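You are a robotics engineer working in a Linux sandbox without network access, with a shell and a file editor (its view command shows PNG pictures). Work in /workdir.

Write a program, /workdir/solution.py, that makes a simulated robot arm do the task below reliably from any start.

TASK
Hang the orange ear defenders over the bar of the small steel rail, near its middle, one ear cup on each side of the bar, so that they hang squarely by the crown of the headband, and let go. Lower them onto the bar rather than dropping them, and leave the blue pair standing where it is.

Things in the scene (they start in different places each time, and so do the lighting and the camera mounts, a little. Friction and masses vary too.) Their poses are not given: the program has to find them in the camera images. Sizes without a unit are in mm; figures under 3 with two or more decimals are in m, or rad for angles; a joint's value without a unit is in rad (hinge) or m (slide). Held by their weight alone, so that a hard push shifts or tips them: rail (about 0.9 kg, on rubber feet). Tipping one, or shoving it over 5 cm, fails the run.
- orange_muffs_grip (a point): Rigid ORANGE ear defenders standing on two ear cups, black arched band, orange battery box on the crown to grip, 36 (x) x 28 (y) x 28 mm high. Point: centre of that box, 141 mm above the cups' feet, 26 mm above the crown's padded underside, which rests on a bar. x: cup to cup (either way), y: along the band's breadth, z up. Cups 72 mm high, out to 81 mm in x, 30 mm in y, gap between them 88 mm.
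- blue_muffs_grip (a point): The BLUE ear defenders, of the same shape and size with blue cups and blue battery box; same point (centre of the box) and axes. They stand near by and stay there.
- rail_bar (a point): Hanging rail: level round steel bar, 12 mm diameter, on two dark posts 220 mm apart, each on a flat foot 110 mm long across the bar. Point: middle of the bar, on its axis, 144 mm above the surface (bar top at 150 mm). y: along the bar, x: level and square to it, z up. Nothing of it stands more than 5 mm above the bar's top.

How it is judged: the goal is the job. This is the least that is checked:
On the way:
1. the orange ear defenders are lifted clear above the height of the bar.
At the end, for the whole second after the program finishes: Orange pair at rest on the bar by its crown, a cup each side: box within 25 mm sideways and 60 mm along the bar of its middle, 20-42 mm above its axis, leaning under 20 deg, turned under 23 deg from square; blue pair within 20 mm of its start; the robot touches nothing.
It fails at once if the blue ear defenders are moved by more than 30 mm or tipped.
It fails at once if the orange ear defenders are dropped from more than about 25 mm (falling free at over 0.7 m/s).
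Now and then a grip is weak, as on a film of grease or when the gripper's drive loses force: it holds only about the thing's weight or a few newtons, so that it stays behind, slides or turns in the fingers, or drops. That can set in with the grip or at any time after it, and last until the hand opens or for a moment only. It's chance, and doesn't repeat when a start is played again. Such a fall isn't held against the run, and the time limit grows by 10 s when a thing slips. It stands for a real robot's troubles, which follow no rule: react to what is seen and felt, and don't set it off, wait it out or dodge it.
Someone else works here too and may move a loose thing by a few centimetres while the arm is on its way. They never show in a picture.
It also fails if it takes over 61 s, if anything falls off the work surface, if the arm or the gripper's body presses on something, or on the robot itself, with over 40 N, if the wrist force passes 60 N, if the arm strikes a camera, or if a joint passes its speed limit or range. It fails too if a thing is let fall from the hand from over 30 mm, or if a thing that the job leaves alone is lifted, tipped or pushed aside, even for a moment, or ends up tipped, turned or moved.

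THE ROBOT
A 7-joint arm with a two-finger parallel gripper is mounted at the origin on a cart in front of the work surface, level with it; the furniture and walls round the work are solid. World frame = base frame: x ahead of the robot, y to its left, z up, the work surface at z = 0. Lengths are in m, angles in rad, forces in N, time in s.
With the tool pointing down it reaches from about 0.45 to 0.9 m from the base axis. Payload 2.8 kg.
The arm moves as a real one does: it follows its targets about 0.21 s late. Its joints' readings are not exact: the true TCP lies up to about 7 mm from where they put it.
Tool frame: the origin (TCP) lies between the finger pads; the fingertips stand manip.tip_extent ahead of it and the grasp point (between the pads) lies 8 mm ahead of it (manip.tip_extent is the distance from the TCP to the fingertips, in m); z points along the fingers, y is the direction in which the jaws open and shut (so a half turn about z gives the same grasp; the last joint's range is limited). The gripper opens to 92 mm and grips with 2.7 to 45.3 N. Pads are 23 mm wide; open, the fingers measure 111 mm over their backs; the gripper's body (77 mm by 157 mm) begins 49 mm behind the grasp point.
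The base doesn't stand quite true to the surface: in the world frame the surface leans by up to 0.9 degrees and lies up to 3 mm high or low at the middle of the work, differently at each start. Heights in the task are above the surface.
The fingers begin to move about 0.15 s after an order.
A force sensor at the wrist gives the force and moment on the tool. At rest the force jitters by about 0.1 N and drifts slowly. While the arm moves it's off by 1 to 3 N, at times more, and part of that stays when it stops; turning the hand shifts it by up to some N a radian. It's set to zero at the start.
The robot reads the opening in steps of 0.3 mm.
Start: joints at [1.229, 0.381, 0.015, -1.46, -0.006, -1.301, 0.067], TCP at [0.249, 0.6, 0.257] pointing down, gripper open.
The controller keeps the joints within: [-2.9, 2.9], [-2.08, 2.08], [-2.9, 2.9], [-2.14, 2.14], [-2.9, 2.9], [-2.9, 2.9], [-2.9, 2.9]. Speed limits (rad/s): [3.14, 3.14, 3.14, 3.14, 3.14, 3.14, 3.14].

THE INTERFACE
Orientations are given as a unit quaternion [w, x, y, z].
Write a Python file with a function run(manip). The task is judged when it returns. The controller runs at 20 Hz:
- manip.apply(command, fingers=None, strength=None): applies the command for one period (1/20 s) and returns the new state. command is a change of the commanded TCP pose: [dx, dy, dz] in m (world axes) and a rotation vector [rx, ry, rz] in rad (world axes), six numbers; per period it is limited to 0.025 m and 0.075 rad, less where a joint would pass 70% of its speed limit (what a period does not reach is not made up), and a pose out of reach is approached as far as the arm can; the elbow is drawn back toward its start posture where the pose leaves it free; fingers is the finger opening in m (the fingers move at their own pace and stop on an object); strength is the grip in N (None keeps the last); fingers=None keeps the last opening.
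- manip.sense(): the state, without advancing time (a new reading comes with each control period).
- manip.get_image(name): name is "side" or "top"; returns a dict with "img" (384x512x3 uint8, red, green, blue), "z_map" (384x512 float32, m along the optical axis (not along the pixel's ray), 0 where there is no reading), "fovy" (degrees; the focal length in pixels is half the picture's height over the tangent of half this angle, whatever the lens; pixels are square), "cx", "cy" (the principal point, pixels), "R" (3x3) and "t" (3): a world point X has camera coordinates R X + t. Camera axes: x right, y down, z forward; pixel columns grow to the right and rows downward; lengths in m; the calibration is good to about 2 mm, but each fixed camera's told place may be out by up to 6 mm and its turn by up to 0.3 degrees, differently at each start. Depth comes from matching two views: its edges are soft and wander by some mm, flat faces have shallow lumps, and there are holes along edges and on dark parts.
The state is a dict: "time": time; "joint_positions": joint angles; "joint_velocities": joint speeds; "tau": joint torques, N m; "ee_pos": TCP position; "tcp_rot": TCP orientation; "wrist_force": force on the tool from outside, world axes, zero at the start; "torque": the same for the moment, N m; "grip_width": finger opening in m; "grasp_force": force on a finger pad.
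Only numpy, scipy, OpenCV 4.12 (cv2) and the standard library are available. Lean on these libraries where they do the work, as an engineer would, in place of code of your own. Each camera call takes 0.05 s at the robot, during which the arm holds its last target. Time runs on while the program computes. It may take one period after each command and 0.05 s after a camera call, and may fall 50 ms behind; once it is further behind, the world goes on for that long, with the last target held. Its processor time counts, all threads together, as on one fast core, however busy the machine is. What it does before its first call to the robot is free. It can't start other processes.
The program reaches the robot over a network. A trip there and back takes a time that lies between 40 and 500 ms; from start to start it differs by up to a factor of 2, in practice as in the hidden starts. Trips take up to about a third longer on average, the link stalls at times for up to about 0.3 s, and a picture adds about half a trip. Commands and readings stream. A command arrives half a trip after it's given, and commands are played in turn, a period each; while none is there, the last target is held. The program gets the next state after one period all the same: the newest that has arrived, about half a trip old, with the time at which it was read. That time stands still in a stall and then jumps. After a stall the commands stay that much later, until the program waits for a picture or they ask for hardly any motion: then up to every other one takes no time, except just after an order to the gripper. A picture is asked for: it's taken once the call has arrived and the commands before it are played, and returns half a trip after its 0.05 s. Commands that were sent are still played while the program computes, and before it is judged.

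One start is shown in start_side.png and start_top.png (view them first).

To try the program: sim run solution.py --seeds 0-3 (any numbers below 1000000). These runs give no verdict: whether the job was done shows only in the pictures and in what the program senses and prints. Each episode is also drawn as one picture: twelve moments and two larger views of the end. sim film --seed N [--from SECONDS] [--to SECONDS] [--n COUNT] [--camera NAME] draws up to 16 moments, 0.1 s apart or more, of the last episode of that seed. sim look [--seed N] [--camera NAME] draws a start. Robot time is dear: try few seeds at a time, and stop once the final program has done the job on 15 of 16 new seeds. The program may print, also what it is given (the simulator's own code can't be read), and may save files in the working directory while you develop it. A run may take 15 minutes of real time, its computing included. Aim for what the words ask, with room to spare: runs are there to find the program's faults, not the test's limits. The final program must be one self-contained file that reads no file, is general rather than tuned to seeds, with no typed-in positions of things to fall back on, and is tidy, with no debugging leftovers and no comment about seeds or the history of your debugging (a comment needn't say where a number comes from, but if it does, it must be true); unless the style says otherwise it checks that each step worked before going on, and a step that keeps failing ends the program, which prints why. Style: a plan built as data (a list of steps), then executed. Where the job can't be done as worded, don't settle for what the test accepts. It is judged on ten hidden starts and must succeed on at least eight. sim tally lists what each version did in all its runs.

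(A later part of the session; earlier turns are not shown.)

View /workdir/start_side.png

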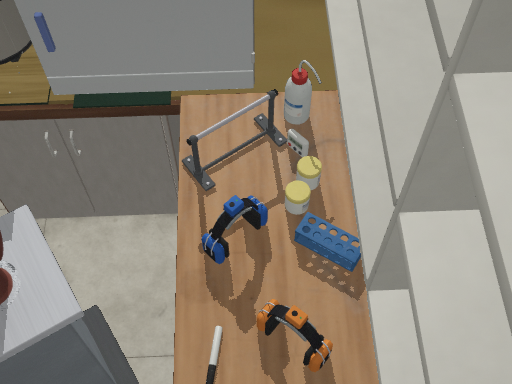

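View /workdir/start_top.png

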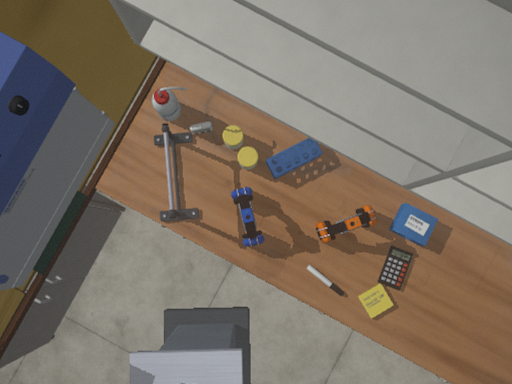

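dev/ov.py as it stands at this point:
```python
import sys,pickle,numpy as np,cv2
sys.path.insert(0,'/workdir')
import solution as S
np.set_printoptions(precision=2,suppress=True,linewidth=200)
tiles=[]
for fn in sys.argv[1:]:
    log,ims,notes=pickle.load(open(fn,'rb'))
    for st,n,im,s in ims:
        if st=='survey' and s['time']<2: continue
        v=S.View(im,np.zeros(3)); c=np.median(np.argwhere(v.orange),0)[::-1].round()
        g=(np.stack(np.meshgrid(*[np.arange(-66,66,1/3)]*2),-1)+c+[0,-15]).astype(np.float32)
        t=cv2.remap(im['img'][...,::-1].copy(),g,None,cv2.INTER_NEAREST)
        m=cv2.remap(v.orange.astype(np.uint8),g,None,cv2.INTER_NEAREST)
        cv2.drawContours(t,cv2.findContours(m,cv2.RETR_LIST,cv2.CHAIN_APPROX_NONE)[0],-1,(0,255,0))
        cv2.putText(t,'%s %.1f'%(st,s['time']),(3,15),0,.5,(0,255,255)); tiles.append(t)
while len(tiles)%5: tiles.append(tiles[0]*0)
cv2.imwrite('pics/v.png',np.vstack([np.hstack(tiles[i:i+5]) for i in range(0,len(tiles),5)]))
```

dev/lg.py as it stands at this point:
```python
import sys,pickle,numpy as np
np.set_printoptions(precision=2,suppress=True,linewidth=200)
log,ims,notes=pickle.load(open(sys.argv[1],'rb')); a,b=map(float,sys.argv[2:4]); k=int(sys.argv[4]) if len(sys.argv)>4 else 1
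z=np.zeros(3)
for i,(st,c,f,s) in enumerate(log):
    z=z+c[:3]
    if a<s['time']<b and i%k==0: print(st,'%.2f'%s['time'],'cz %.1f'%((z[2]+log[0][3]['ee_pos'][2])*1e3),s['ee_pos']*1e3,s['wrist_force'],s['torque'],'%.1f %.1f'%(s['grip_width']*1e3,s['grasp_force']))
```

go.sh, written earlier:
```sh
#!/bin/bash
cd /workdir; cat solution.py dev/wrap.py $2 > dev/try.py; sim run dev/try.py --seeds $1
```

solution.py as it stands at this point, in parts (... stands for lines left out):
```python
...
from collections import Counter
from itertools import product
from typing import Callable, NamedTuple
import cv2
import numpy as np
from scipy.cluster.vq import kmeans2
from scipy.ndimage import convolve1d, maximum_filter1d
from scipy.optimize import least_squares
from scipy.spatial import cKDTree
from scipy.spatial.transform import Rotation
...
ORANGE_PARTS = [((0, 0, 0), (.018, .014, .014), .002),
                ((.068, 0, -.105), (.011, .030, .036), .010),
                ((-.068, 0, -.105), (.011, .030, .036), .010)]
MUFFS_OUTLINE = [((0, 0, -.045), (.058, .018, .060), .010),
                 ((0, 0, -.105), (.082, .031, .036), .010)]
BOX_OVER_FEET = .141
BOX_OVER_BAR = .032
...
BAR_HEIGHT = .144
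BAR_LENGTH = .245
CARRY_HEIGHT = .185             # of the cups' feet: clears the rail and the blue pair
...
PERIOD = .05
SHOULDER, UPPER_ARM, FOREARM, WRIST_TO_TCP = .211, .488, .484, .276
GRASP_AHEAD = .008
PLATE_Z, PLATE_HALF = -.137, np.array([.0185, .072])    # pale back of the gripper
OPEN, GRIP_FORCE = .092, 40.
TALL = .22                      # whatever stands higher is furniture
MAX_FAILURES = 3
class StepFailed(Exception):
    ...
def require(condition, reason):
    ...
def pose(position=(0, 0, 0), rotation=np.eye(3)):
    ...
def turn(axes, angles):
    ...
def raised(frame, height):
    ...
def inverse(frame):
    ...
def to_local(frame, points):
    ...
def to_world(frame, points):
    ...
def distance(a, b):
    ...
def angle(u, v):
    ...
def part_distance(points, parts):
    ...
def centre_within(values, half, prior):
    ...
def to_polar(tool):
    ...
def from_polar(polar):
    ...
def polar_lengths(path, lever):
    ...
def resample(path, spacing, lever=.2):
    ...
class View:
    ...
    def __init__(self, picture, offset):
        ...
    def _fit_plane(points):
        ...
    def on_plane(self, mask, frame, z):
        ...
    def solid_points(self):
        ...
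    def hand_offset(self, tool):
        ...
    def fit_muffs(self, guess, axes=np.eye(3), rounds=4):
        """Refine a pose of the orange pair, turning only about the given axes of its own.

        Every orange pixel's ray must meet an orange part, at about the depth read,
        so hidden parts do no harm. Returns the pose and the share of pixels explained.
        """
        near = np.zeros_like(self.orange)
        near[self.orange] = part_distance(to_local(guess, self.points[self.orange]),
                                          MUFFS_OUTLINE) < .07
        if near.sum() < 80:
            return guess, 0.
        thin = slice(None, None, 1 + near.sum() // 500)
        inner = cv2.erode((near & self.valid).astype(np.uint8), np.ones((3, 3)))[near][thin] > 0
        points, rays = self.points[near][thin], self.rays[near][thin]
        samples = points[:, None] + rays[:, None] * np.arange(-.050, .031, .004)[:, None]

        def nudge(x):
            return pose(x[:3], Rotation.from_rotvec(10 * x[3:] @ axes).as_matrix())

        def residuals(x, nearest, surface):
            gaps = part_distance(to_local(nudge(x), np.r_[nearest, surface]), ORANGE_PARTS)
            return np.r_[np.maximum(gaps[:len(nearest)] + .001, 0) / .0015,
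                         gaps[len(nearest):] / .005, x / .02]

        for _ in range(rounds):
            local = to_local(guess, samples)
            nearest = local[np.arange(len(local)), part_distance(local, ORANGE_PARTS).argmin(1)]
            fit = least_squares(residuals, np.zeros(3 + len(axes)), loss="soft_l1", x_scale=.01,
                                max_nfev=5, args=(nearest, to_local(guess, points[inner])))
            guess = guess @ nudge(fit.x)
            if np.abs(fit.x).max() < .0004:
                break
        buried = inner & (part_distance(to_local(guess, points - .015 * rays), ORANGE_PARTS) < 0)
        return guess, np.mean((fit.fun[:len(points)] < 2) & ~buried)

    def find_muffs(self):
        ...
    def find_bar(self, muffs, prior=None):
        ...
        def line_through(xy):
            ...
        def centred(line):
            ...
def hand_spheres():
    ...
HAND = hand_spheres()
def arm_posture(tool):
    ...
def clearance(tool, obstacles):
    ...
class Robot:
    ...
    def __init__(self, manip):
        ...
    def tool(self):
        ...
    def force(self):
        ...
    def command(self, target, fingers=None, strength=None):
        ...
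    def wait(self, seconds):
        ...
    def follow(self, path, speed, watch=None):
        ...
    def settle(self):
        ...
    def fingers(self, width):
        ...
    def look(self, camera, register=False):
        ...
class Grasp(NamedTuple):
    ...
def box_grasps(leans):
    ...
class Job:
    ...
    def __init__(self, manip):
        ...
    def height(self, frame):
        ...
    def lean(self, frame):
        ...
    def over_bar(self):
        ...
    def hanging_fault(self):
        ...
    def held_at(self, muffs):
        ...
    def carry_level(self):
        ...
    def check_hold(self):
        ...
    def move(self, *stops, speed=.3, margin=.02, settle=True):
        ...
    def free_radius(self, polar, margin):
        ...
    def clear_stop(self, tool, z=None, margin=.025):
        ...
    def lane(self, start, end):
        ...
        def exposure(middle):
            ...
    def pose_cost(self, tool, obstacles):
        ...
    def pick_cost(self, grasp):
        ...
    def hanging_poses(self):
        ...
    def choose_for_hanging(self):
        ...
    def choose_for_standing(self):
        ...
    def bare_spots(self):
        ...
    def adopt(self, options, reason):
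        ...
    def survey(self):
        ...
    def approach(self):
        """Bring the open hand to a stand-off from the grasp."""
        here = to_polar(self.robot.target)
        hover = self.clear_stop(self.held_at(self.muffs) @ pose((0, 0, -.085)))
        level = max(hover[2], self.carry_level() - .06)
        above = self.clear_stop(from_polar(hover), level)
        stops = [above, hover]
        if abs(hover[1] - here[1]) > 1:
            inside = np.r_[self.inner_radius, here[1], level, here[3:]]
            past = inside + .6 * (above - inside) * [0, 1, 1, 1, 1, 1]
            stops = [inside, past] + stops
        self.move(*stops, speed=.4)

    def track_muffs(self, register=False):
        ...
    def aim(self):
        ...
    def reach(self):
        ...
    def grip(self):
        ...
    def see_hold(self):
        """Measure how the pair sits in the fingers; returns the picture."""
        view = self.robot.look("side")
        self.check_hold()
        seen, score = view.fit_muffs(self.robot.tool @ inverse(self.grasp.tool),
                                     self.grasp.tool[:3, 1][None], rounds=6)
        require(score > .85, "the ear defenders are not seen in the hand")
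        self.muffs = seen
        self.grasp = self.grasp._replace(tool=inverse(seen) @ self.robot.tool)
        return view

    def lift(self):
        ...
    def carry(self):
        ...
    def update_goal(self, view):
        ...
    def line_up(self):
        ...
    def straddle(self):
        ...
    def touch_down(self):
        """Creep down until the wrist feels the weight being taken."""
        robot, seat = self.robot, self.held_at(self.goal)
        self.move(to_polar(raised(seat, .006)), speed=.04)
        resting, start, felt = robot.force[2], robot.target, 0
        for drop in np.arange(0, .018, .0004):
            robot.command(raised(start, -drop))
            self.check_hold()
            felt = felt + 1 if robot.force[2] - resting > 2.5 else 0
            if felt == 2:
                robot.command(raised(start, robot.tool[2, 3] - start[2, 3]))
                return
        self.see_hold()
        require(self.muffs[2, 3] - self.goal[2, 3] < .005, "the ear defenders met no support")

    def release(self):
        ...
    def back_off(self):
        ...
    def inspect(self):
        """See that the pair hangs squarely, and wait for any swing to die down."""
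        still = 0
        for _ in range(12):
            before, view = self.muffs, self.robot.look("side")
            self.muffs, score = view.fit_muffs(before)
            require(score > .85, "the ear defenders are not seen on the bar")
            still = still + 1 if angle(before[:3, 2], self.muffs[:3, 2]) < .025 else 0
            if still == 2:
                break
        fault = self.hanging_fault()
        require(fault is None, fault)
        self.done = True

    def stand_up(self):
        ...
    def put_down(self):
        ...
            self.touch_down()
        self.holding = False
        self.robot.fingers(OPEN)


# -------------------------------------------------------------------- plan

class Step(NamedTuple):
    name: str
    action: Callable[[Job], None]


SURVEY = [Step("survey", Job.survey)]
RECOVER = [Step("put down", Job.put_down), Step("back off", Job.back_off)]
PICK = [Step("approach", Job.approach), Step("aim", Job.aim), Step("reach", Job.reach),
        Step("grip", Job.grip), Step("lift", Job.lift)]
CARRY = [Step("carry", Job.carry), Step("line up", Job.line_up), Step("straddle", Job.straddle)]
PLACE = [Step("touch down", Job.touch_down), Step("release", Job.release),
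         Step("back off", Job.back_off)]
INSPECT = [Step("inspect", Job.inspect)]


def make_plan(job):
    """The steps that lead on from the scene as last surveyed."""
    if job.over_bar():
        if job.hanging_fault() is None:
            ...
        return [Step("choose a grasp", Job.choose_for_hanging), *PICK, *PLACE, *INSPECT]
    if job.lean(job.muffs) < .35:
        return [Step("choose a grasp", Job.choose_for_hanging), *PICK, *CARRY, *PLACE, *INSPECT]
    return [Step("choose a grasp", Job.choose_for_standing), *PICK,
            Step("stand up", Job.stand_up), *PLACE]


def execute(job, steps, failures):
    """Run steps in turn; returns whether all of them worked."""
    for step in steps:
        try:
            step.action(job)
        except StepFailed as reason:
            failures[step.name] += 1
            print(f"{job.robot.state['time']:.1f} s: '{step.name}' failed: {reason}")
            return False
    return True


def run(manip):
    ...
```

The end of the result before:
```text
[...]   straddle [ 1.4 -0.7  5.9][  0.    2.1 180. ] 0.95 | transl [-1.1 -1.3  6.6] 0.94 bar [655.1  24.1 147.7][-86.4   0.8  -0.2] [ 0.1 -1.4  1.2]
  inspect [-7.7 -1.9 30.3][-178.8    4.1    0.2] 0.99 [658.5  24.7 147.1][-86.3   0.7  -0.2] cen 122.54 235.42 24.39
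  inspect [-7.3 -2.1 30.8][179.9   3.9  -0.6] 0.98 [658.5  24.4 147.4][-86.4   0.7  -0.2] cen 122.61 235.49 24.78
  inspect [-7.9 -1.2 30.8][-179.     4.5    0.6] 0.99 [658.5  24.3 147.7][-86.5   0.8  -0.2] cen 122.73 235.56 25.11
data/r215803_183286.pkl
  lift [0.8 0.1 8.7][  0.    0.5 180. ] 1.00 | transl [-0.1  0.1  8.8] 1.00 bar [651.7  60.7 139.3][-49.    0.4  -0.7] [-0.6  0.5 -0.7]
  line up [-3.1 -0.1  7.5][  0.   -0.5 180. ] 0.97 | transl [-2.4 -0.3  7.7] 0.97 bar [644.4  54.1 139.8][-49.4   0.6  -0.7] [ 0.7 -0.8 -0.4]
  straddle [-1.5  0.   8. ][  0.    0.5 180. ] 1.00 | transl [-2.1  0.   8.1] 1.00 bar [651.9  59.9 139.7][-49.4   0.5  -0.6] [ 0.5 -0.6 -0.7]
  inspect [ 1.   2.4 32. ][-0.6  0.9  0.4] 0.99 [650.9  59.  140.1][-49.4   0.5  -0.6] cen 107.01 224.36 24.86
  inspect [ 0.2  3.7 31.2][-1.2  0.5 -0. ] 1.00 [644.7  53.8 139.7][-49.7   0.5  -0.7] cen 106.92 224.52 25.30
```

```bash
cd /workdir; python3 - <<'E'
s=open('solution.py').read()
def rep(a,b):
    global s
    assert s.count(a)==1,a
    s=s.replace(a,b)
rep('''        seen, score = view.fit_muffs(self.robot.tool @ inverse(self.grasp.tool),
                                     self.grasp.tool[:3, 1][None], rounds=6)
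''','''        expected = self.robot.tool @ inverse(self.grasp.tool)
        seen, score = view.fit_muffs(expected, self.grasp.tool[:3, 1][None], rounds=6)
        if angle(seen[:3, 2], expected[:3, 2]) < .08:   # a smaller turn is noise in the depth
            seen, score = view.fit_muffs(pose(seen[:3, 3], expected[:3, :3]), np.empty((0, 3)))
''')
rep('''                robot.command(raised(start, robot.tool[2, 3] - start[2, 3]))
                return
''','''                robot.command(raised(start, robot.tool[2, 3] - start[2, 3]))
                robot.wait(.25)
                return
''')
rep('''        still = 0
        for _ in range(12):
            before, view = self.muffs, self.robot.look("side")
            self.muffs, score = view.fit_muffs(before)
            require(score > .85, "the ear defenders are not seen on the bar")
            still = still + 1 if angle(before[:3, 2], self.muffs[:3, 2]) < .025 else 0
            if still == 2:
                break
''','''        centres = []
        while len(centres) < 3 or np.ptp(centres[-3:], axis=0).max() > .5:     # pixels
            require(len(centres) < 25, "the ear defenders keep swinging")
            view = self.robot.look("side")
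            require(view.orange.any(), "the ear defenders are not to be seen")
            centres.append(np.argwhere(view.orange).mean(axis=0))
        self.muffs, score = view.fit_muffs(self.muffs)
        require(score > .85, "the ear defenders are not seen on the bar")
''')
rep('''        here = to_polar(self.robot.target)
        hover''','''        if self.robot.state["grip_width"] < OPEN - .01:
            self.robot.fingers(OPEN)
        here = to_polar(self.robot.target)
        hover''')
rep('''        stops = [above, hover]
''','''        stops = [above, hover]
        if distance(self.robot.target, from_polar(hover)) < .15:
            stops = [self.clear_stop(self.robot.target, max(here[2], hover[2])), hover]
''')
rep('''class Step(NamedTuple):
    name: str
    action: Callable[[Job], None]
''','''class Step(NamedTuple):
    name: str
    action: Callable[[Job], None]
    retry_from: str = ""        # the step to go back to on a first failure, if any
''')
rep('''PICK = [Step("approach", Job.approach), Step("aim", Job.aim), Step("reach", Job.reach),
        Step("grip", Job.grip), Step("lift", Job.lift)]
''','''PICK = [Step("approach", Job.approach),
        Step("aim", Job.aim, retry_from="choose a grasp"),
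        Step("reach", Job.reach, retry_from="choose a grasp"),
        Step("grip", Job.grip, retry_from="choose a grasp"),
        Step("lift", Job.lift)]
''')
rep('''    for step in steps:
        try:
            step.action(job)
        except StepFailed as reason:
            failures[step.name] += 1
            print(f"{job.robot.state['time']:.1f} s: '{step.name}' failed: {reason}")
            return False
''','''    index = 0
    while index < len(steps):
        step = steps[index]
        try:
            step.action(job)
            index += 1
        except StepFailed as reason:
            failures[step.name] += 1
            print(f"{job.robot.state['time']:.1f} s: '{step.name}' failed: {reason}")
            if failures[step.name] > 1 or not step.retry_from:
                return False
            index = [other.name for other in steps].index(step.retry_from)
''')
open('solution.py','w').write(s)

s=open('dev/wrap.py').read()
a=s.index('def execute'); b=s.index('def run')
s=s[:a]+'''def _note(job,name):
        r=job.robot
        _notes.append((name,job.muffs,job.bar,job.grasp,job.goal,dict(r.camera_offset)))
        x=''
        if name in('survey','aim'): x='muffs %s off %s'%(_show(job.muffs),(r.camera_offset['side']*1e3).round(1))
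        if name in('survey','line up'): x+=' bar %s'%_show(job.bar)
        if name in('lift','straddle','stand up') and job.grasp: x+=' hold %s'%_show(job.grasp.tool)
        if name=='choose a grasp' and job.grasp and (job.grasp.lean or job.grasp.width>.03): x+=' %s %s goal %s'%(job.grasp[1:],_show(job.grasp.tool),_show(job.goal))
        if name in('inspect',): x+=' rel %s'%_show(inverse(job.bar)@job.muffs)
        if name in('grip',): x+=' w %.4f f %.1f'%(r.state['grip_width'],r.state['grasp_force'])
        if name=='touch down' and job.grasp: x+=' dz %.4f'%(r.tool[2,3]-job.held_at(job.goal)[2,3])
        if x and VERBOSE: print('%5.1f %s %s'%(r.state['time'],name,x))
def execute(job,steps,failures):
    def wrap(st):
        def act(job):
            job.robot.manip.step=st.name
            if st.name in HOOK: HOOK[st.name](job)
            try: st.action(job)
            finally: _note(job,st.name)
        return st._replace(action=act)
    return _exec(job,[wrap(s) for s in steps],failures)
HOOK={}
'''+s[b:]
open('dev/wrap.py','w').write(s)
E
dev/go.sh 2-9
```

```text
seed 2: ran (33.05 s, 0.65 s of it while the program computed)
  peaks (forces smoothed over 0.04 s; joint_speed as a share of its limit): {'wrist_N': 12.15, 'joint_speed': 0.27}; upsets: ['orange_muffs was moved 19 mm at 7.2 s']
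  printed:
      0.7 survey muffs [ 496.2 -409.9  137.5][95.3 -0.8 -0.5] off [0. 0. 0.] bar [639.2  32.7 148.9][-83.3   0.8   0.5]
      6.4 aim muffs [ 491.4 -416.5  136.6][95.5 -0.8 -0.5] off [3.5 5.9 1.7]
    8.8 s: 'reach' failed: the box is not between the fingers
     11.1 aim muffs [ 508.5 -426.1  134.7][94.7 -0.8 -0.5] off [3.6 6.9 1. ]
     14.4 grip  w 0.0278 f 41.6
     16.3 lift  hold [0.2 0.7 9.2][180.   0. 180.]
     20.9 line up  bar [636.3  25.7 147.6][-83.5   0.8   0.5]
     23.5 straddle  hold [ 2.3 -0.9  6.8][180.   0. 180.]
     26.6 touch down  dz -0.0009
     31.6 inspect  rel [-0.2  1.3 30.5][-179.5   -0.3    0.6]
    31.6 s: the orange ear defenders hang on the bar.
    /workdir/data/r215985_170344.pkl
seed 3: ran (29.32 s, 0.67 s of it while the program computed)
  peaks (forces smoothed over 0.04 s; joint_speed as a share of its limit): {'wrist_N': 10.18, 'joint_speed': 0.28}; upsets: ['orange_muffs was moved 25 mm at 4.5 s']
  printed:
      0.7 survey muffs [ 522.5 -455.   135.2][-72.7  -0.3   0.8] off [0. 0. 0.] bar [624.5  19.  139.7][-64.1  -0.5   0.8]
      6.3 aim muffs [ 509.3 -432.4  135.5][-72.8  -0.3   0.8] off [ 0.4 -1.2  0.7]
    6.3 s: 'aim' failed: the ear defenders have been moved
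      8.2 aim muffs [ 509.2 -431.6  135.1][-73.   -0.3   0.8] off [ 0.7 -1.5  0.5]
     11.8 grip  w 0.0278 f 40.1
     13.7 lift  hold [-0.6  0.3  7.7][  0.   0. 180.]
     17.9 line up  bar [623.   20.2 139.7][-63.5  -0.4   0.8]
     20.4 straddle  hold [-3.3 -0.1  8.5][  0.   0. 180.]
     23.2 touch down  dz 0.0011
     27.9 inspect  rel [-2.1  3.7 30.1][-0.4 -0.6 -0.9]
    27.9 s: the orange ear defenders hang on the bar.
    /workdir/data/r215981_181333.pkl
seed 4: ran (26.79 s, 0.57 s of it while the program computed)
  peaks (forces smoothed over 0.04 s; joint_speed as a share of its limit): {'wrist_N': 8.39, 'joint_speed': 0.27}
  printed:
      0.6 survey muffs [ 525.2 -423.7  137.6][-71.5   0.3  -0.5] off [0. 0. 0.] bar [671.9  39.6 142. ][-83.7   0.2  -0.6]
      6.1 aim muffs [ 532.8 -423.4  141.9][-71.    0.3  -0.5] off [-1.6 -0.5 -2.5]
      9.6 grip  w 0.0278 f 42.9
     11.3 lift  hold [0.1 2.3 6.3][  0.   0. 180.]
     15.4 line up  bar [673.1  40.3 144.2][-83.2   0.2  -0.6]
     18.0 straddle  hold [-0.8  2.6  6.3][  0.   0. 180.]
     20.9 touch down  dz 0.0004
     25.4 inspect  rel [-1.1  4.9 31.1][ 0.7 -0.3 -1.8]
    25.4 s: the orange ear defenders hang on the bar.
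    /workdir/data/r215992_179044.pkl
seed 5: ran (27.21 s, 0.36 s of it while the program computed)
  peaks (forces smoothed over 0.04 s; joint_speed as a share of its limit): {'wrist_N': 10.02, 'joint_speed': 0.24}
  printed:
      0.7 survey muffs [ 462.9 -221.8  136.9][-86.3   0.8   0. ] off [0. 0. 0.] bar [659.9  53.5 149.4][-75.4   0.8   0.2]
      6.1 aim muffs [ 466.2 -220.7  136.3][-86.9   0.8   0. ] off [-2.5 -0.2  4.9]
      9.6 grip  w 0.0278 f 43.5
     11.5 lift  hold [0.8 2.3 8. ][  0.   0. 180.]
     15.3 line up  bar [668.7  55.2 145.2][-75.1   0.9   0.3]
     17.8 straddle  hold [-0.9  1.6  8. ][  0.   0. 180.]
     20.9 touch down  dz -0.0011
     25.7 inspect  rel [-0.  -0.4 30.8][-0.3  0.1 -0. ]
    25.7 s: the orange ear defenders hang on the bar.
    /workdir/data/r215991_180156.pkl
seed 6: ran (44.88 s, 1.11 s of it while the program computed)
  peaks (forces smoothed over 0.04 s; joint_speed as a share of its limit): {'wrist_N': 10.82, 'joint_speed': 0.25}
  printed:
      0.6 survey muffs [ 547.8 -194.6  139.4][128.2  -0.3   0.2] off [0. 0. 0.] bar [659.   34.5 143.9][-72.2   0.2  -0.3]
      5.5 aim muffs [ 543.6 -200.1  139.2][128.5  -0.3   0.2] off [3.7 4.  0.5]
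    8.1 s: 'reach' failed: the ear defenders are not where they were
     10.1 aim muffs [ 544.1 -201.4  140.5][127.9  -0.3   0.2] off [ 3.8  5.2 -0.9]
     13.1 grip  w 0.0278 f 50.8
     14.9 lift  hold [-0. -0.  8.][180.   0. 180.]
    14.9 s: 'lift' failed: the ear defenders are not seen in the hand
     23.2 survey muffs [ 544.9 -199.8  140.5][128.8  -0.3   0.2] off [ 3.8  5.2 -0.9] bar [655.   28.9 145.4][-72.3   0.2  -0.3]
     25.6 aim muffs [ 544.6 -200.8  140.8][128.1  -0.3   0.2] off [3.9 5.1 0.3]
     28.6 grip  w 0.0278 f 46.3
     30.4 lift  hold [0.  0.6 6.4][180.   0. 180.]
     33.8 line up  bar [655.6  30.  143.6][-71.8   0.3  -0.3]
     36.3 straddle  hold [1.2 1.4 6.6][180.   0. 180.]
     38.9 touch down  dz 0.0013
     43.4 inspect  rel [-2.4  2.2 30.4][179.5   1.    0.3]
    43.4 s: the orange ear defenders hang on the bar.
    /workdir/data/r216126_211378.pkl
seed 7: ran (29.62 s, 0.48 s of it while the program computed)
  peaks (forces smoothed over 0.04 s; joint_speed as a share of its limit): {'wrist_N': 10.37, 'joint_speed': 0.29}
  printed:
      0.8 survey muffs [ 528.5 -434.3  132.5][-173.4    0.5   -0.6] off [0. 0. 0.] bar [651.5  62.6 148.4][-77.6   0.5   0.6]
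      6.3 aim muffs [ 527.5 -430.4  135.7][-172.4    0.5   -0.6] off [-3.6  3.8  1.1]
     10.0 grip  w 0.0278 f 43.6
     12.5 lift  hold [1.8 1.5 7.9][180.   0. 180.]
     17.2 line up  bar [653.1  57.3 147. ][-78.2   0.5   0.5]
     19.9 straddle  hold [2.3 3.  3.9][180.   0. 180.]
     22.6 touch down  dz 0.0037
     28.1 inspect  rel [-1.   2.8 32.8][-0.7 -0.6 -0.4]
    28.1 s: the orange ear defenders hang on the bar.
    /workdir/data/r216069_206894.pkl
seed 8: ran (29.0 s, 0.61 s of it while the program computed)
  peaks (forces smoothed over 0.04 s; joint_speed as a share of its limit): {'wrist_N': 8.26, 'joint_speed': 0.26}; upsets: ['orange_muffs was moved 16 mm at 6.3 s']
  printed:
      0.5 survey muffs [ 529.  -230.   144.7][132.7  -0.1   0.5] off [0. 0. 0.] bar [638.3  52.3 147.3][-55.2   0.   -0.5]
      5.4 aim muffs [ 530.9 -220.9  139.9][132.7  -0.1   0.5] off [-1.6 -9.7  7.9]
    7.6 s: 'reach' failed: the box is not between the fingers
      9.9 aim muffs [ 539.8 -206.5  136.9][133.2  -0.1   0.5] off [ -1.4 -10.    7.9]
     13.2 grip  w 0.0278 f 60.3
     14.8 lift  hold [ 1.2 -0.7  5.1][180.   0. 180.]
     18.3 line up  bar [634.2  58.  139.8][-55.4   0.1  -0.5]
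     20.7 straddle  hold [ 4.3 -3.7  5.2][180.   0. 180.]
     23.3 touch down  dz 0.0018
     27.6 inspect  rel [-0.7  3.9 32.3][178.5   0.2  -0.2]
    27.6 s: the orange ear defenders hang on the bar.
    /workdir/data/r216104_184149.pkl
seed 9: ran (30.02 s, 0.66 s of it while the program computed)
  peaks (forces smoothed over 0.04 s; joint_speed as a share of its limit): {'wrist_N': 8.72, 'joint_speed': 0.35}; upsets: ['orange_muffs was moved 22 mm at 5.8 s']
  printed:
      0.6 survey muffs [ 513.7 -173.4  141.2][-161.1   -0.7   -0.2] off [0. 0. 0.] bar [661.4  27.9 142.8][-55.6   0.4  -0.6]
      4.9 aim muffs [ 520.7 -178.3  139.3][-160.6   -0.7   -0.2] off [-6.9  3.5  2.2]
    7.2 s: 'reach' failed: the box is not between the fingers
      9.3 aim muffs [ 501.6 -188.6  137. ][-159.8   -0.7   -0.2] off [-6.9  3.5  2.6]
     12.6 grip  w 0.0278 f 71.8
     14.4 lift  hold [0.8 3.2 6.6][180.   0. 180.]
     18.4 line up  bar [664.7  23.3 140. ][-54.2   0.4  -0.6]
     21.2 straddle  hold [-2.1 -0.6  6. ][180.   0. 180.]
     24.2 touch down  dz -0.0006
     28.6 inspect  rel [ 0.6  3.1 30.1][178.5   0.1  -0.2]
    28.6 s: the orange ear defenders hang on the bar.
    /workdir/data/r216125_176161.pkl
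seed 2 drawn, picture: /workdir/pics/film_17_2.png
seed 3 drawn, picture: /workdir/pics/film_17_3.png
seed 4 drawn, picture: /workdir/pics/film_17_4.png
seed 5 drawn, picture: /workdir/pics/film_17_5.png
seed 6 drawn, picture: /workdir/pics/film_17_6.png
seed 7 drawn, picture: /workdir/pics/film_17_7.png
seed 8 drawn, picture: /workdir/pics/film_17_8.png
seed 9 drawn, picture: /workdir/pics/film_17_9.png
8 run
```

```bash
cd /workdir; python3 dev/ov.py data/r216126_211378.pkl; python3 dev/lg.py data/r216126_211378.pkl 14.5 23.5 5; python3 dev/lg.py data/r216125_176161.pkl 11.8 13.8 2
```

View /workdir/pics/v.png

```text
put down 15.23 cz 166.9 [ 544.13 -201.41  173.67] [ 0.06 -1.99 -2.77] [-0.07 -0.    0.07] 27.8 50.8
put down 15.49 cz 159.6 [ 544.45 -201.49  173.67] [-0.15 -1.91 -3.19] [-0.07  0.02  0.07] 27.8 50.8
put down 15.73 cz 159.6 [ 544.86 -201.58  166.63] [-0.24 -1.39 -2.94] [-0.05  0.02  0.05] 27.8 50.8
put down 15.97 cz 159.6 [ 544.35 -201.49  162.56] [-0.16 -2.02 -2.67] [-0.08 -0.    0.07] 27.8 50.8
put down 16.23 cz 159.6 [ 544.12 -201.44  161.67] [-0.   -1.94 -2.72] [-0.06  0.01  0.06] 27.8 50.8
put down 16.49 cz 157.6 [ 544.05 -201.39  161.5 ] [-0.21 -1.81 -2.72] [-0.08  0.    0.07] 27.8 50.8
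put down 16.73 cz 153.1 [ 544.08 -201.41  161.23] [-0.15 -1.92 -2.92] [-0.08  0.01  0.08] 27.8 50.8
put down 16.98 cz 153.0 [ 543.95 -201.26  157.23] [ 0.02 -1.89 -3.1 ] [-0.07 -0.01  0.06] 27.8 50.8
put down 17.23 cz 153.0 [ 543.95 -201.22  155.31] [-0.29 -1.84 -2.83] [-0.08  0.    0.07] 27.8 50.8
put down 17.49 cz 152.6 [ 543.97 -201.26  155.11] [ 0.23 -1.63 -3.03] [-0.08  0.01  0.06] 27.8 50.8
put down 17.73 cz 150.6 [ 543.97 -201.22  154.95] [ 0.12 -1.74 -3.1 ] [-0.07 -0.    0.07] 27.8 50.8
put down 17.97 cz 148.6 [ 543.98 -201.21  154.03] [-0.09 -1.89 -2.79] [-0.06  0.    0.06] 27.8 50.8
put down 18.24 cz 146.6 [ 543.95 -201.24  151.87] [-0.3  -1.77 -3.04] [-0.08  0.02  0.06] 27.8 50.8
put down 18.49 cz 144.6 [ 543.95 -201.25  149.91] [-0.09 -1.68 -2.89] [-0.07  0.02  0.07] 27.8 50.8
put down 18.74 cz 142.6 [ 543.99 -201.28  148.59] [-0.2  -2.02  0.16] [ 0.01 -0.    0.07] 27.8 50.8
put down 18.98 cz 146.4 [ 544.03 -201.28  148.51] [-2.83 -0.81  8.92] [0.22 0.47 0.06] 27.8 51.0
put down 19.23 cz 146.4 [ 543.98 -201.27  148.46] [-1.83 -1.31  9.03] [0.17 0.25 0.06] 27.8 51.0
put down 19.49 cz 146.4 [ 543.69 -201.46  148.07] [-0.19 -2.39  3.01] [-0.21  0.08  0.06] 31.8 1.8
put down 19.74 cz 146.4 [ 544.73 -201.29  147.92] [-0.01 -1.88  0.21] [-0.07  0.01  0.06] 87.0 0.0
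put down 19.98 cz 146.4 [ 544.43 -200.57  147.89] [-0.11 -1.73  0.23] [-0.07  0.01  0.07] 91.4 0.0
back off 20.15 cz 149.3 [ 544.22 -200.73  147.86] [ 0.08 -1.35  0.41] [-0.07  0.01  0.07] 91.7 0.0
back off 20.49 cz 190.5 [ 543.92 -201.26  147.87] [-0.08 -1.42  0.44] [-0.07  0.01  0.06] 91.7 0.0
back off 20.73 cz 256.5 [ 542.32 -200.74  150.47] [-0.3  -1.7  -0.28] [-0.08  0.01  0.07] 91.7 0.0
back off 20.97 cz 281.3 [ 543.56 -200.91  183.51] [-0.66 -0.62  0.39] [-0.08  0.01  0.07] 91.7 0.0
back off 21.24 cz 281.8 [ 537.35 -199.16  248.64] [ 0.46 -0.93 -0.  ] [-0.09 -0.03  0.07] 91.7 0.0
back off 21.49 cz 281.8 [ 498.27 -185.18  281.23] [ 0.65 -1.67  0.17] [-0.09  0.01  0.07] 91.7 0.0
back off 21.73 cz 281.8 [ 442.54 -163.77  286.63] [-0.46 -1.32  0.44] [-0.06  0.01  0.08] 91.7 0.0
back off 21.99 cz 281.8 [ 415.83 -155.47  285.47] [-0.2  -1.1  -0.12] [-0.08  0.02  0.07] 91.7 0.0
back off 22.24 cz 281.8 [ 412.84 -152.55  284.01] [-0.25 -1.69  0.27] [-0.08  0.02  0.06] 91.7 0.0
grip 11.83 cz 144.3 [ 500.99 -188.45  143.84] [-0.32 -0.66  0.09] [-0.01 -0.03  0.02] 91.7 0.0
grip 11.93 cz 144.3 [ 500.96 -188.46  143.81] [-0.57 -0.92 -0.23] [-0.   -0.02  0.02] 91.7 0.0
grip 12.03 cz 144.3 [ 500.97 -188.46  143.95] [-0.59 -0.86  0.02] [ 0.   -0.04  0.02] 83.0 0.0
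grip 12.12 cz 144.3 [ 500.99 -188.49  144.17] [-0.46 -0.29 -0.34] [-0.01 -0.04  0.02] 63.6 0.0
grip 12.12 cz 144.3 [ 500.99 -188.49  144.17] [-0.46 -0.29 -0.34] [-0.01 -0.04  0.02] 63.6 0.0
grip 12.32 cz 144.3 [ 501.07 -188.82  144.42] [-0.2  -1.27 -1.44] [-0.1  -0.19  0.01] 28.7 54.4
grip 12.43 cz 144.3 [ 501.12 -188.89  144.66] [-0.54 -1.23 -0.17] [-0.3   0.04  0.04] 27.8 71.8
grip 12.53 cz 144.3 [ 501.15 -188.86  144.65] [-0.66 -1.42  0.5 ] [-0.33  0.05  0.06] 27.8 71.8
lift 12.63 cz 144.3 [ 501.14 -188.82  144.62] [-0.5 -1.6  0.2] [-0.33  0.03  0.06] 27.8 71.8
lift 12.73 cz 145.1 [ 501.15 -188.8   144.63] [-0.39 -1.69  0.3 ] [-0.34  0.01  0.08] 27.8 71.8
lift 12.82 cz 148.6 [ 501.15 -188.81  144.66] [-0.46 -1.35  0.41] [-0.35 -0.01  0.08] 27.8 71.8
lift 12.93 cz 155.1 [ 501.15 -188.76  144.65] [-0.2  -1.61  0.41] [-0.35 -0.05  0.08] 27.8 71.8
lift 13.03 cz 162.1 [ 501.13 -188.75  144.65] [-0.29 -1.59  0.39] [-0.36 -0.05  0.07] 27.8 71.8
lift 13.13 cz 167.3 [ 501.   -188.12  144.72] [-0.49 -1.25 -0.43] [-0.27 -0.02  0.04] 27.8 71.8
lift 13.23 cz 169.2 [ 500.12 -187.28  145.39] [-0.43 -1.02 -3.18] [ 0.   -0.06  0.02] 27.8 71.6
lift 13.33 cz 169.3 [ 498.43 -187.04  148.28] [-0.88 -1.16 -3.53] [-0.01 -0.    0.01] 27.8 71.6
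lift 13.43 cz 169.3 [ 498.39 -187.3   153.85] [-1.15 -0.43 -2.73] [-0.01 -0.    0.01] 27.8 71.6
lift 13.53 cz 169.3 [ 500.35 -188.06  161.09] [-0.27 -0.24 -2.49] [-0.03 -0.08  0.02] 27.8 71.6
lift 13.62 cz 169.3 [ 500.7  -188.23  165.35] [-0.39 -0.5  -2.7 ] [-0.02 -0.04  0.  ] 27.8 71.6
lift 13.72 cz 169.3 [ 500.82 -188.33  167.7 ] [-0.48 -0.66 -3.02] [-0.03 -0.04  0.02] 27.8 71.6
```

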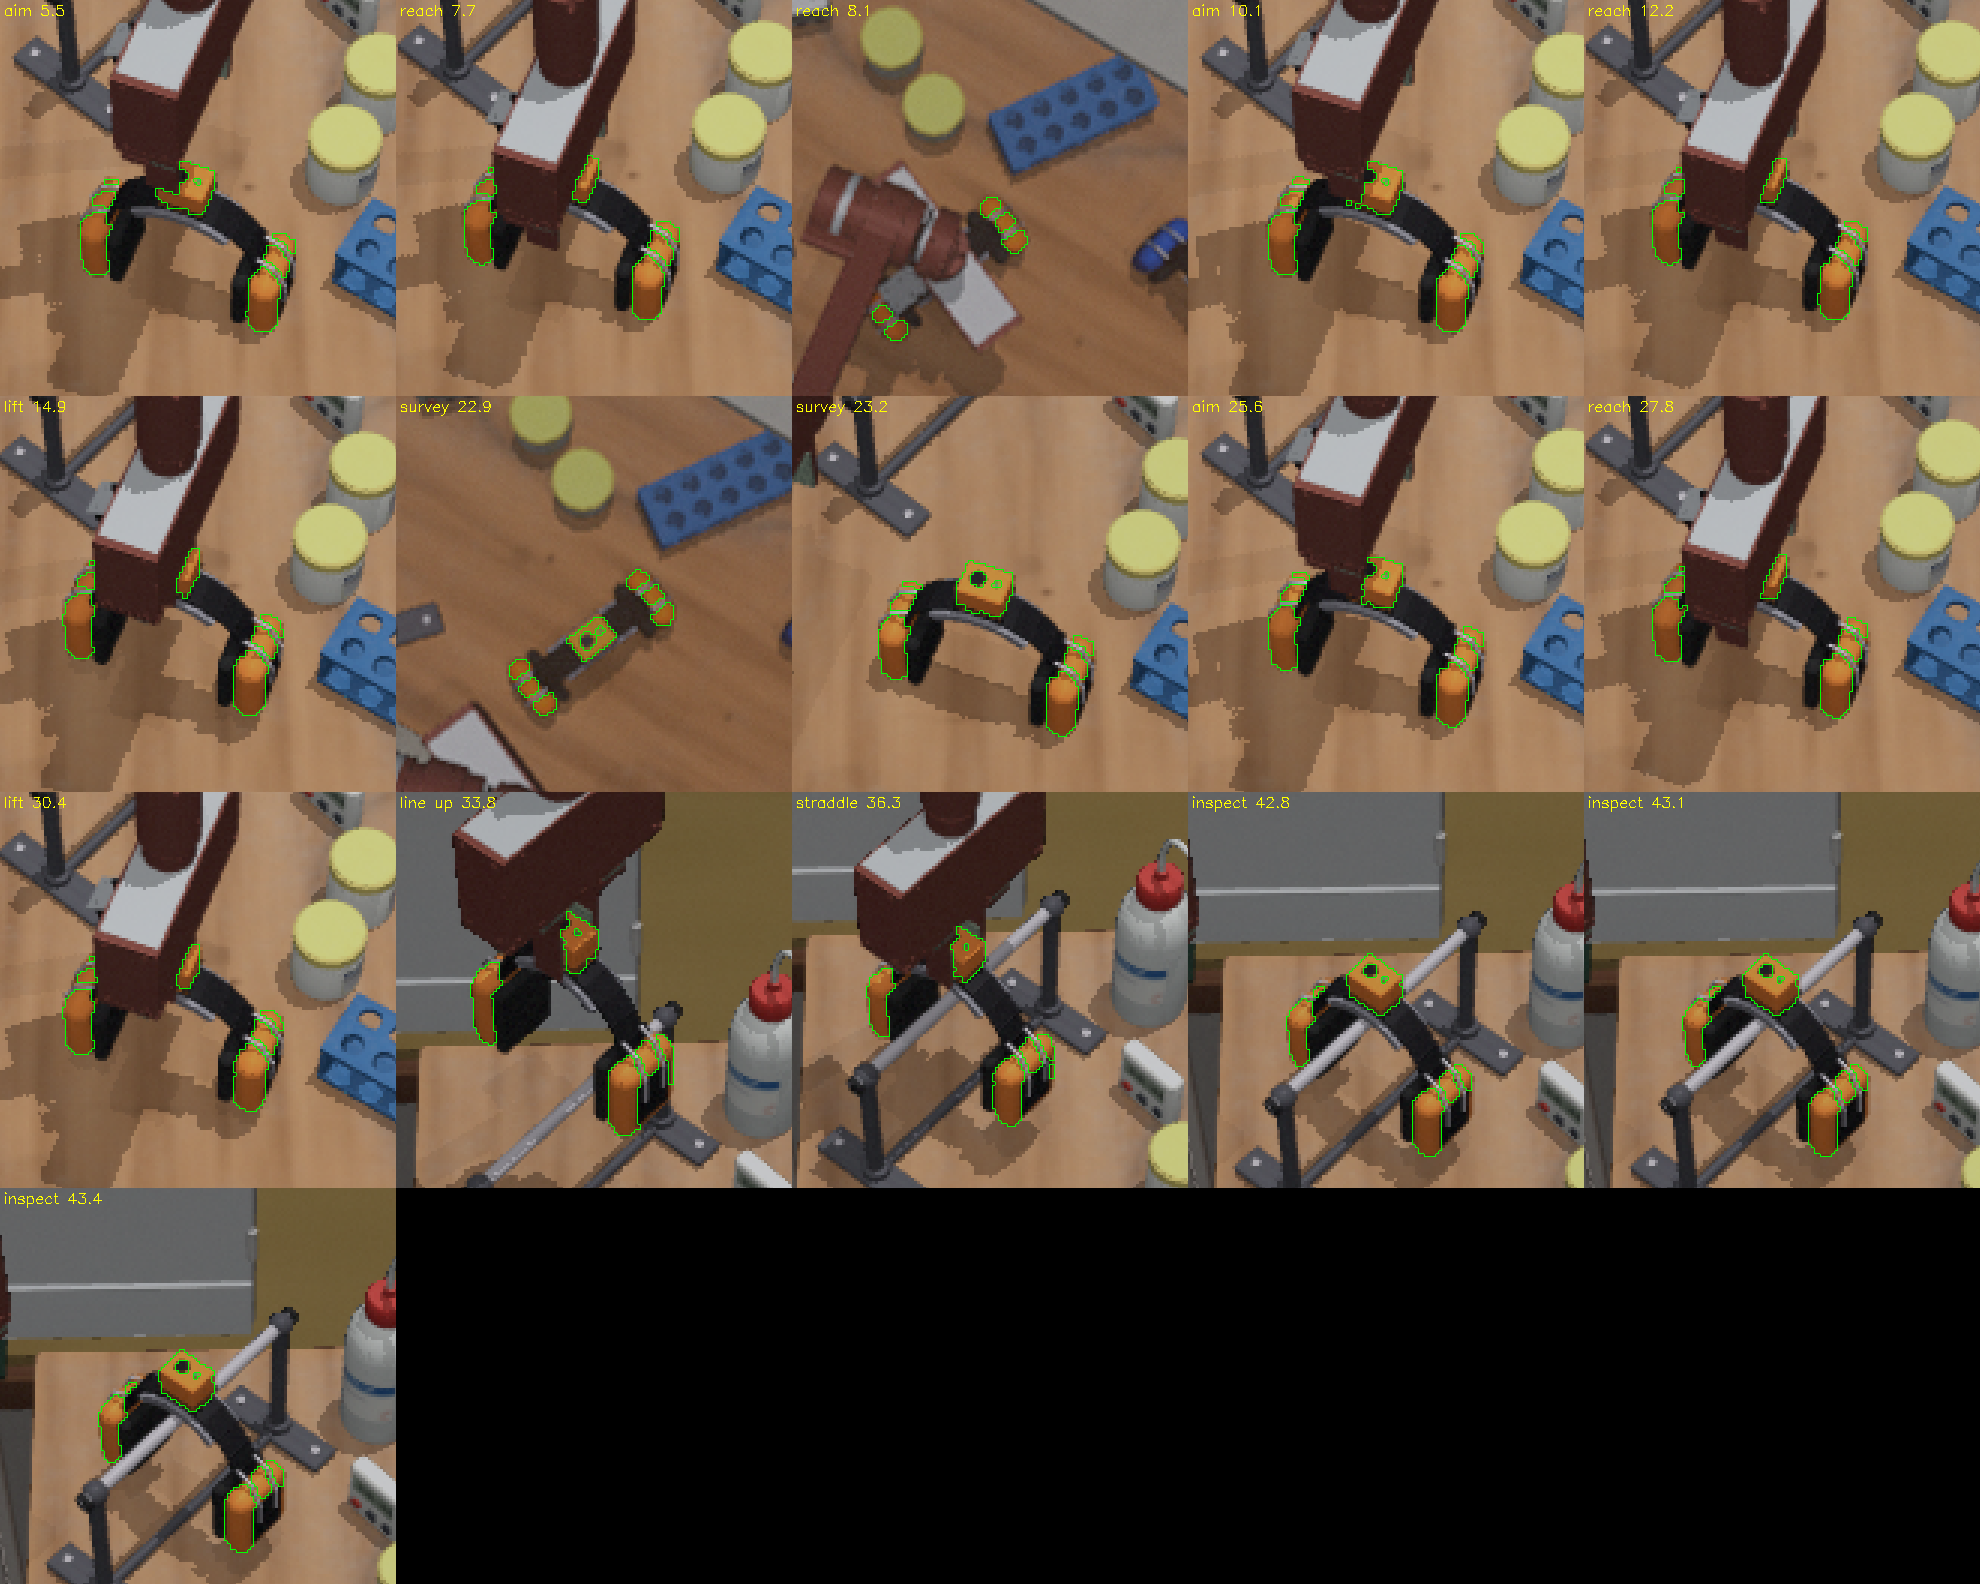

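```bash
cd /workdir; cat > dev/sc.py <<'E'
import sys,pickle,numpy as np,cv2,glob,time
sys.path.insert(0,'/workdir')
import solution as S
from scipy.spatial.transform import Rotation as Ro
np.set_printoptions(precision=1,suppress=True,linewidth=200)
for fn in sys.argv[1:]:
    log,ims,notes=pickle.load(open(fn,'rb')); N={n[0]:n for n in notes}; out=[]
    if 'lift' not in N: continue
    off=N['aim'][5]['side']; G=N['choose a grasp'][3][0]
    for st,n,im,s in ims:
        if n!='side': continue
        T=S.pose(s['ee_pos'],Ro.from_quat(s['tcp_rot'],scalar_first=True).as_matrix()); v=S.View(im,off)
        if st in('reach','lift','line up','straddle'):
            a,sa=v.fit_muffs(T@S.inverse(G),np.zeros((0,3)),6)
            out.append('%s %.2f %s'%(st[:4],sa,(S.inverse(a)@T)[:3,3]*1e3))
    print(fn[5:12],' '.join(out))
E
python3 dev/sc.py data/r*.pkl; sed -i 's/np.arange(-.050, .031, .004)/np.arange(-.07, .071, .005)/' solution.py; echo;  python3 dev/sc.py data/r*.pkl
```

```text
r215781 reac 0.87 [1.1 4.  4.1] lift 0.99 [ 0.2 -1.1  8.9] line 0.98 [-2.  -0.1  9.5] stra 0.94 [-1.1 -1.3  6.6]
r215803 reac 0.99 [-0.6 -0.5  8.2] lift 1.00 [-0.1  0.1  8.8] line 0.97 [-2.4 -0.3  7.7] stra 1.00 [-2.1  0.   8.1]
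r215981 reac 0.95 [-0.6  1.   3.9] lift 0.96 [-0.5  0.2  7.9] line 0.99 [-2.4 -1.  10.9] stra 0.97 [-3.2 -0.2  8.7]
r215985 reac 0.94 [11.1 16.4  9.7] reac 0.97 [ 0.5 -0.4  3.6] lift 0.96 [0.2 0.7 9.2] line 0.99 [ 3.1 -1.7  6.9] stra 0.98 [ 2.2 -0.9  6.9]
r215991 reac 0.96 [-0.1 -0.2  8.1] lift 0.99 [0.8 2.3 7.9] line 0.99 [-0.9 -0.1  8.4] stra 0.97 [-0.7  1.5  8.2]
r215992 reac 0.71 [-1.9  2.6 -6.2] lift 0.91 [0.1 2.3 6.3] line 1.00 [-1.7  1.6  8.1] stra 0.97 [-0.8  2.6  6.3]
r216069 reac 1.00 [1.6 1.2 8.2] lift 1.00 [1.8 1.4 7.8] line 0.99 [1.6 0.5 8. ] stra 0.97 [2.4 2.6 4.2]
r216104 reac 0.99 [-4.5 17.7 11.1] reac 0.99 [1.2 1.2 6.4] lift 0.98 [ 1.2 -0.7  5.2] line 1.00 [ 4.4 -1.2  8.8] stra 0.99 [ 4.3 -3.7  5.2]
r216125 reac 0.97 [-21.3  -4.3   7.8] reac 0.98 [ 0.7 -1.1  5.9] lift 0.98 [0.8 3.2 6.5] line 1.00 [-1.   0.1  7.4] stra 0.99 [-2.1 -0.6  6. ]
r216126 reac 0.86 [ 2.  -3.5 -5.3] reac 0.98 [-0.1 -0.3  5.7] lift 0.79 [ 0.9 -3.  -4.8] reac 0.93 [ 0.7 -1.6  0.1] lift 0.99 [0.  0.6 6.4] line 0.99 [1.2 1.8 8. ] stra 0.96 [1.2 1.5 6.6]

r215781 reac 0.98 [0.2 1.1 9.5] lift 1.00 [ 0.2 -1.1  9.3] line 0.99 [-2.1  0.1 10.2] stra 0.98 [-2.5 -0.7  9.8]
r215803 reac 0.99 [-0.6 -0.5  8.2] lift 1.00 [-0.1  0.2  8.6] line 0.98 [-2.6 -0.4  8.1] stra 1.00 [-2.1 -0.2  8.6]
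r215981 reac 0.98 [-0.2  0.3  7.3] lift 0.97 [-0.4  0.   8.7] line 1.00 [-2.5 -0.8 10.5] stra 0.99 [-2.9 -0.3 10.9]
r215985 reac 0.95 [10.9 16.4  9.8] reac 0.99 [ 0.5 -0.1  4.4] lift 0.96 [0.3 0.6 9.6] line 0.99 [ 3.4 -1.9  6.6] stra 0.99 [ 1.7 -0.3  8.5]
r215991 reac 0.97 [-0.1 -0.3  8.1] lift 0.99 [0.8 2.3 8.7] line 1.00 [-0.8 -0.3  8.9] stra 0.97 [-0.8  1.6  7.8]
r215992 reac 0.98 [-0.1 -0.6  7.3] lift 0.95 [0.4 1.2 8.2] line 1.00 [-1.7  1.7  8. ] stra 0.98 [-0.5  2.2  8.2]
r216069 reac 1.00 [1.6 1.3 8.3] lift 1.00 [1.8 1.4 7.7] line 0.99 [1.4 0.5 7.8] stra 1.00 [2.9 2.1 7.1]
r216104 reac 0.99 [-4.5 17.7 11.3] reac 0.99 [1.2 1.2 6.6] lift 0.99 [ 1.2 -0.6  6.9] line 1.00 [ 4.4 -1.2  8.8] stra 0.99 [ 4.3 -3.7  7. ]
r216125 reac 0.99 [-21.5  -3.6   8. ] reac 0.99 [ 0.8 -0.7  6.4] lift 0.98 [0.9 3.3 6.6] line 1.00 [-1.1  0.2  7.4] stra 0.99 [-2.2 -0.4  6.6]
r216126 reac 1.00 [ 0.7 -0.4  6.9] reac 1.00 [-0.2  0.1  7.8] lift 0.99 [-0.3  0.5  7. ] reac 0.99 [-0.2 -0.6  7.8] lift 1.00 [0.  0.7 7.7] line 1.00 [1.5 1.4 7.5] stra 0.98 [1.1 1.1 7.9]
```

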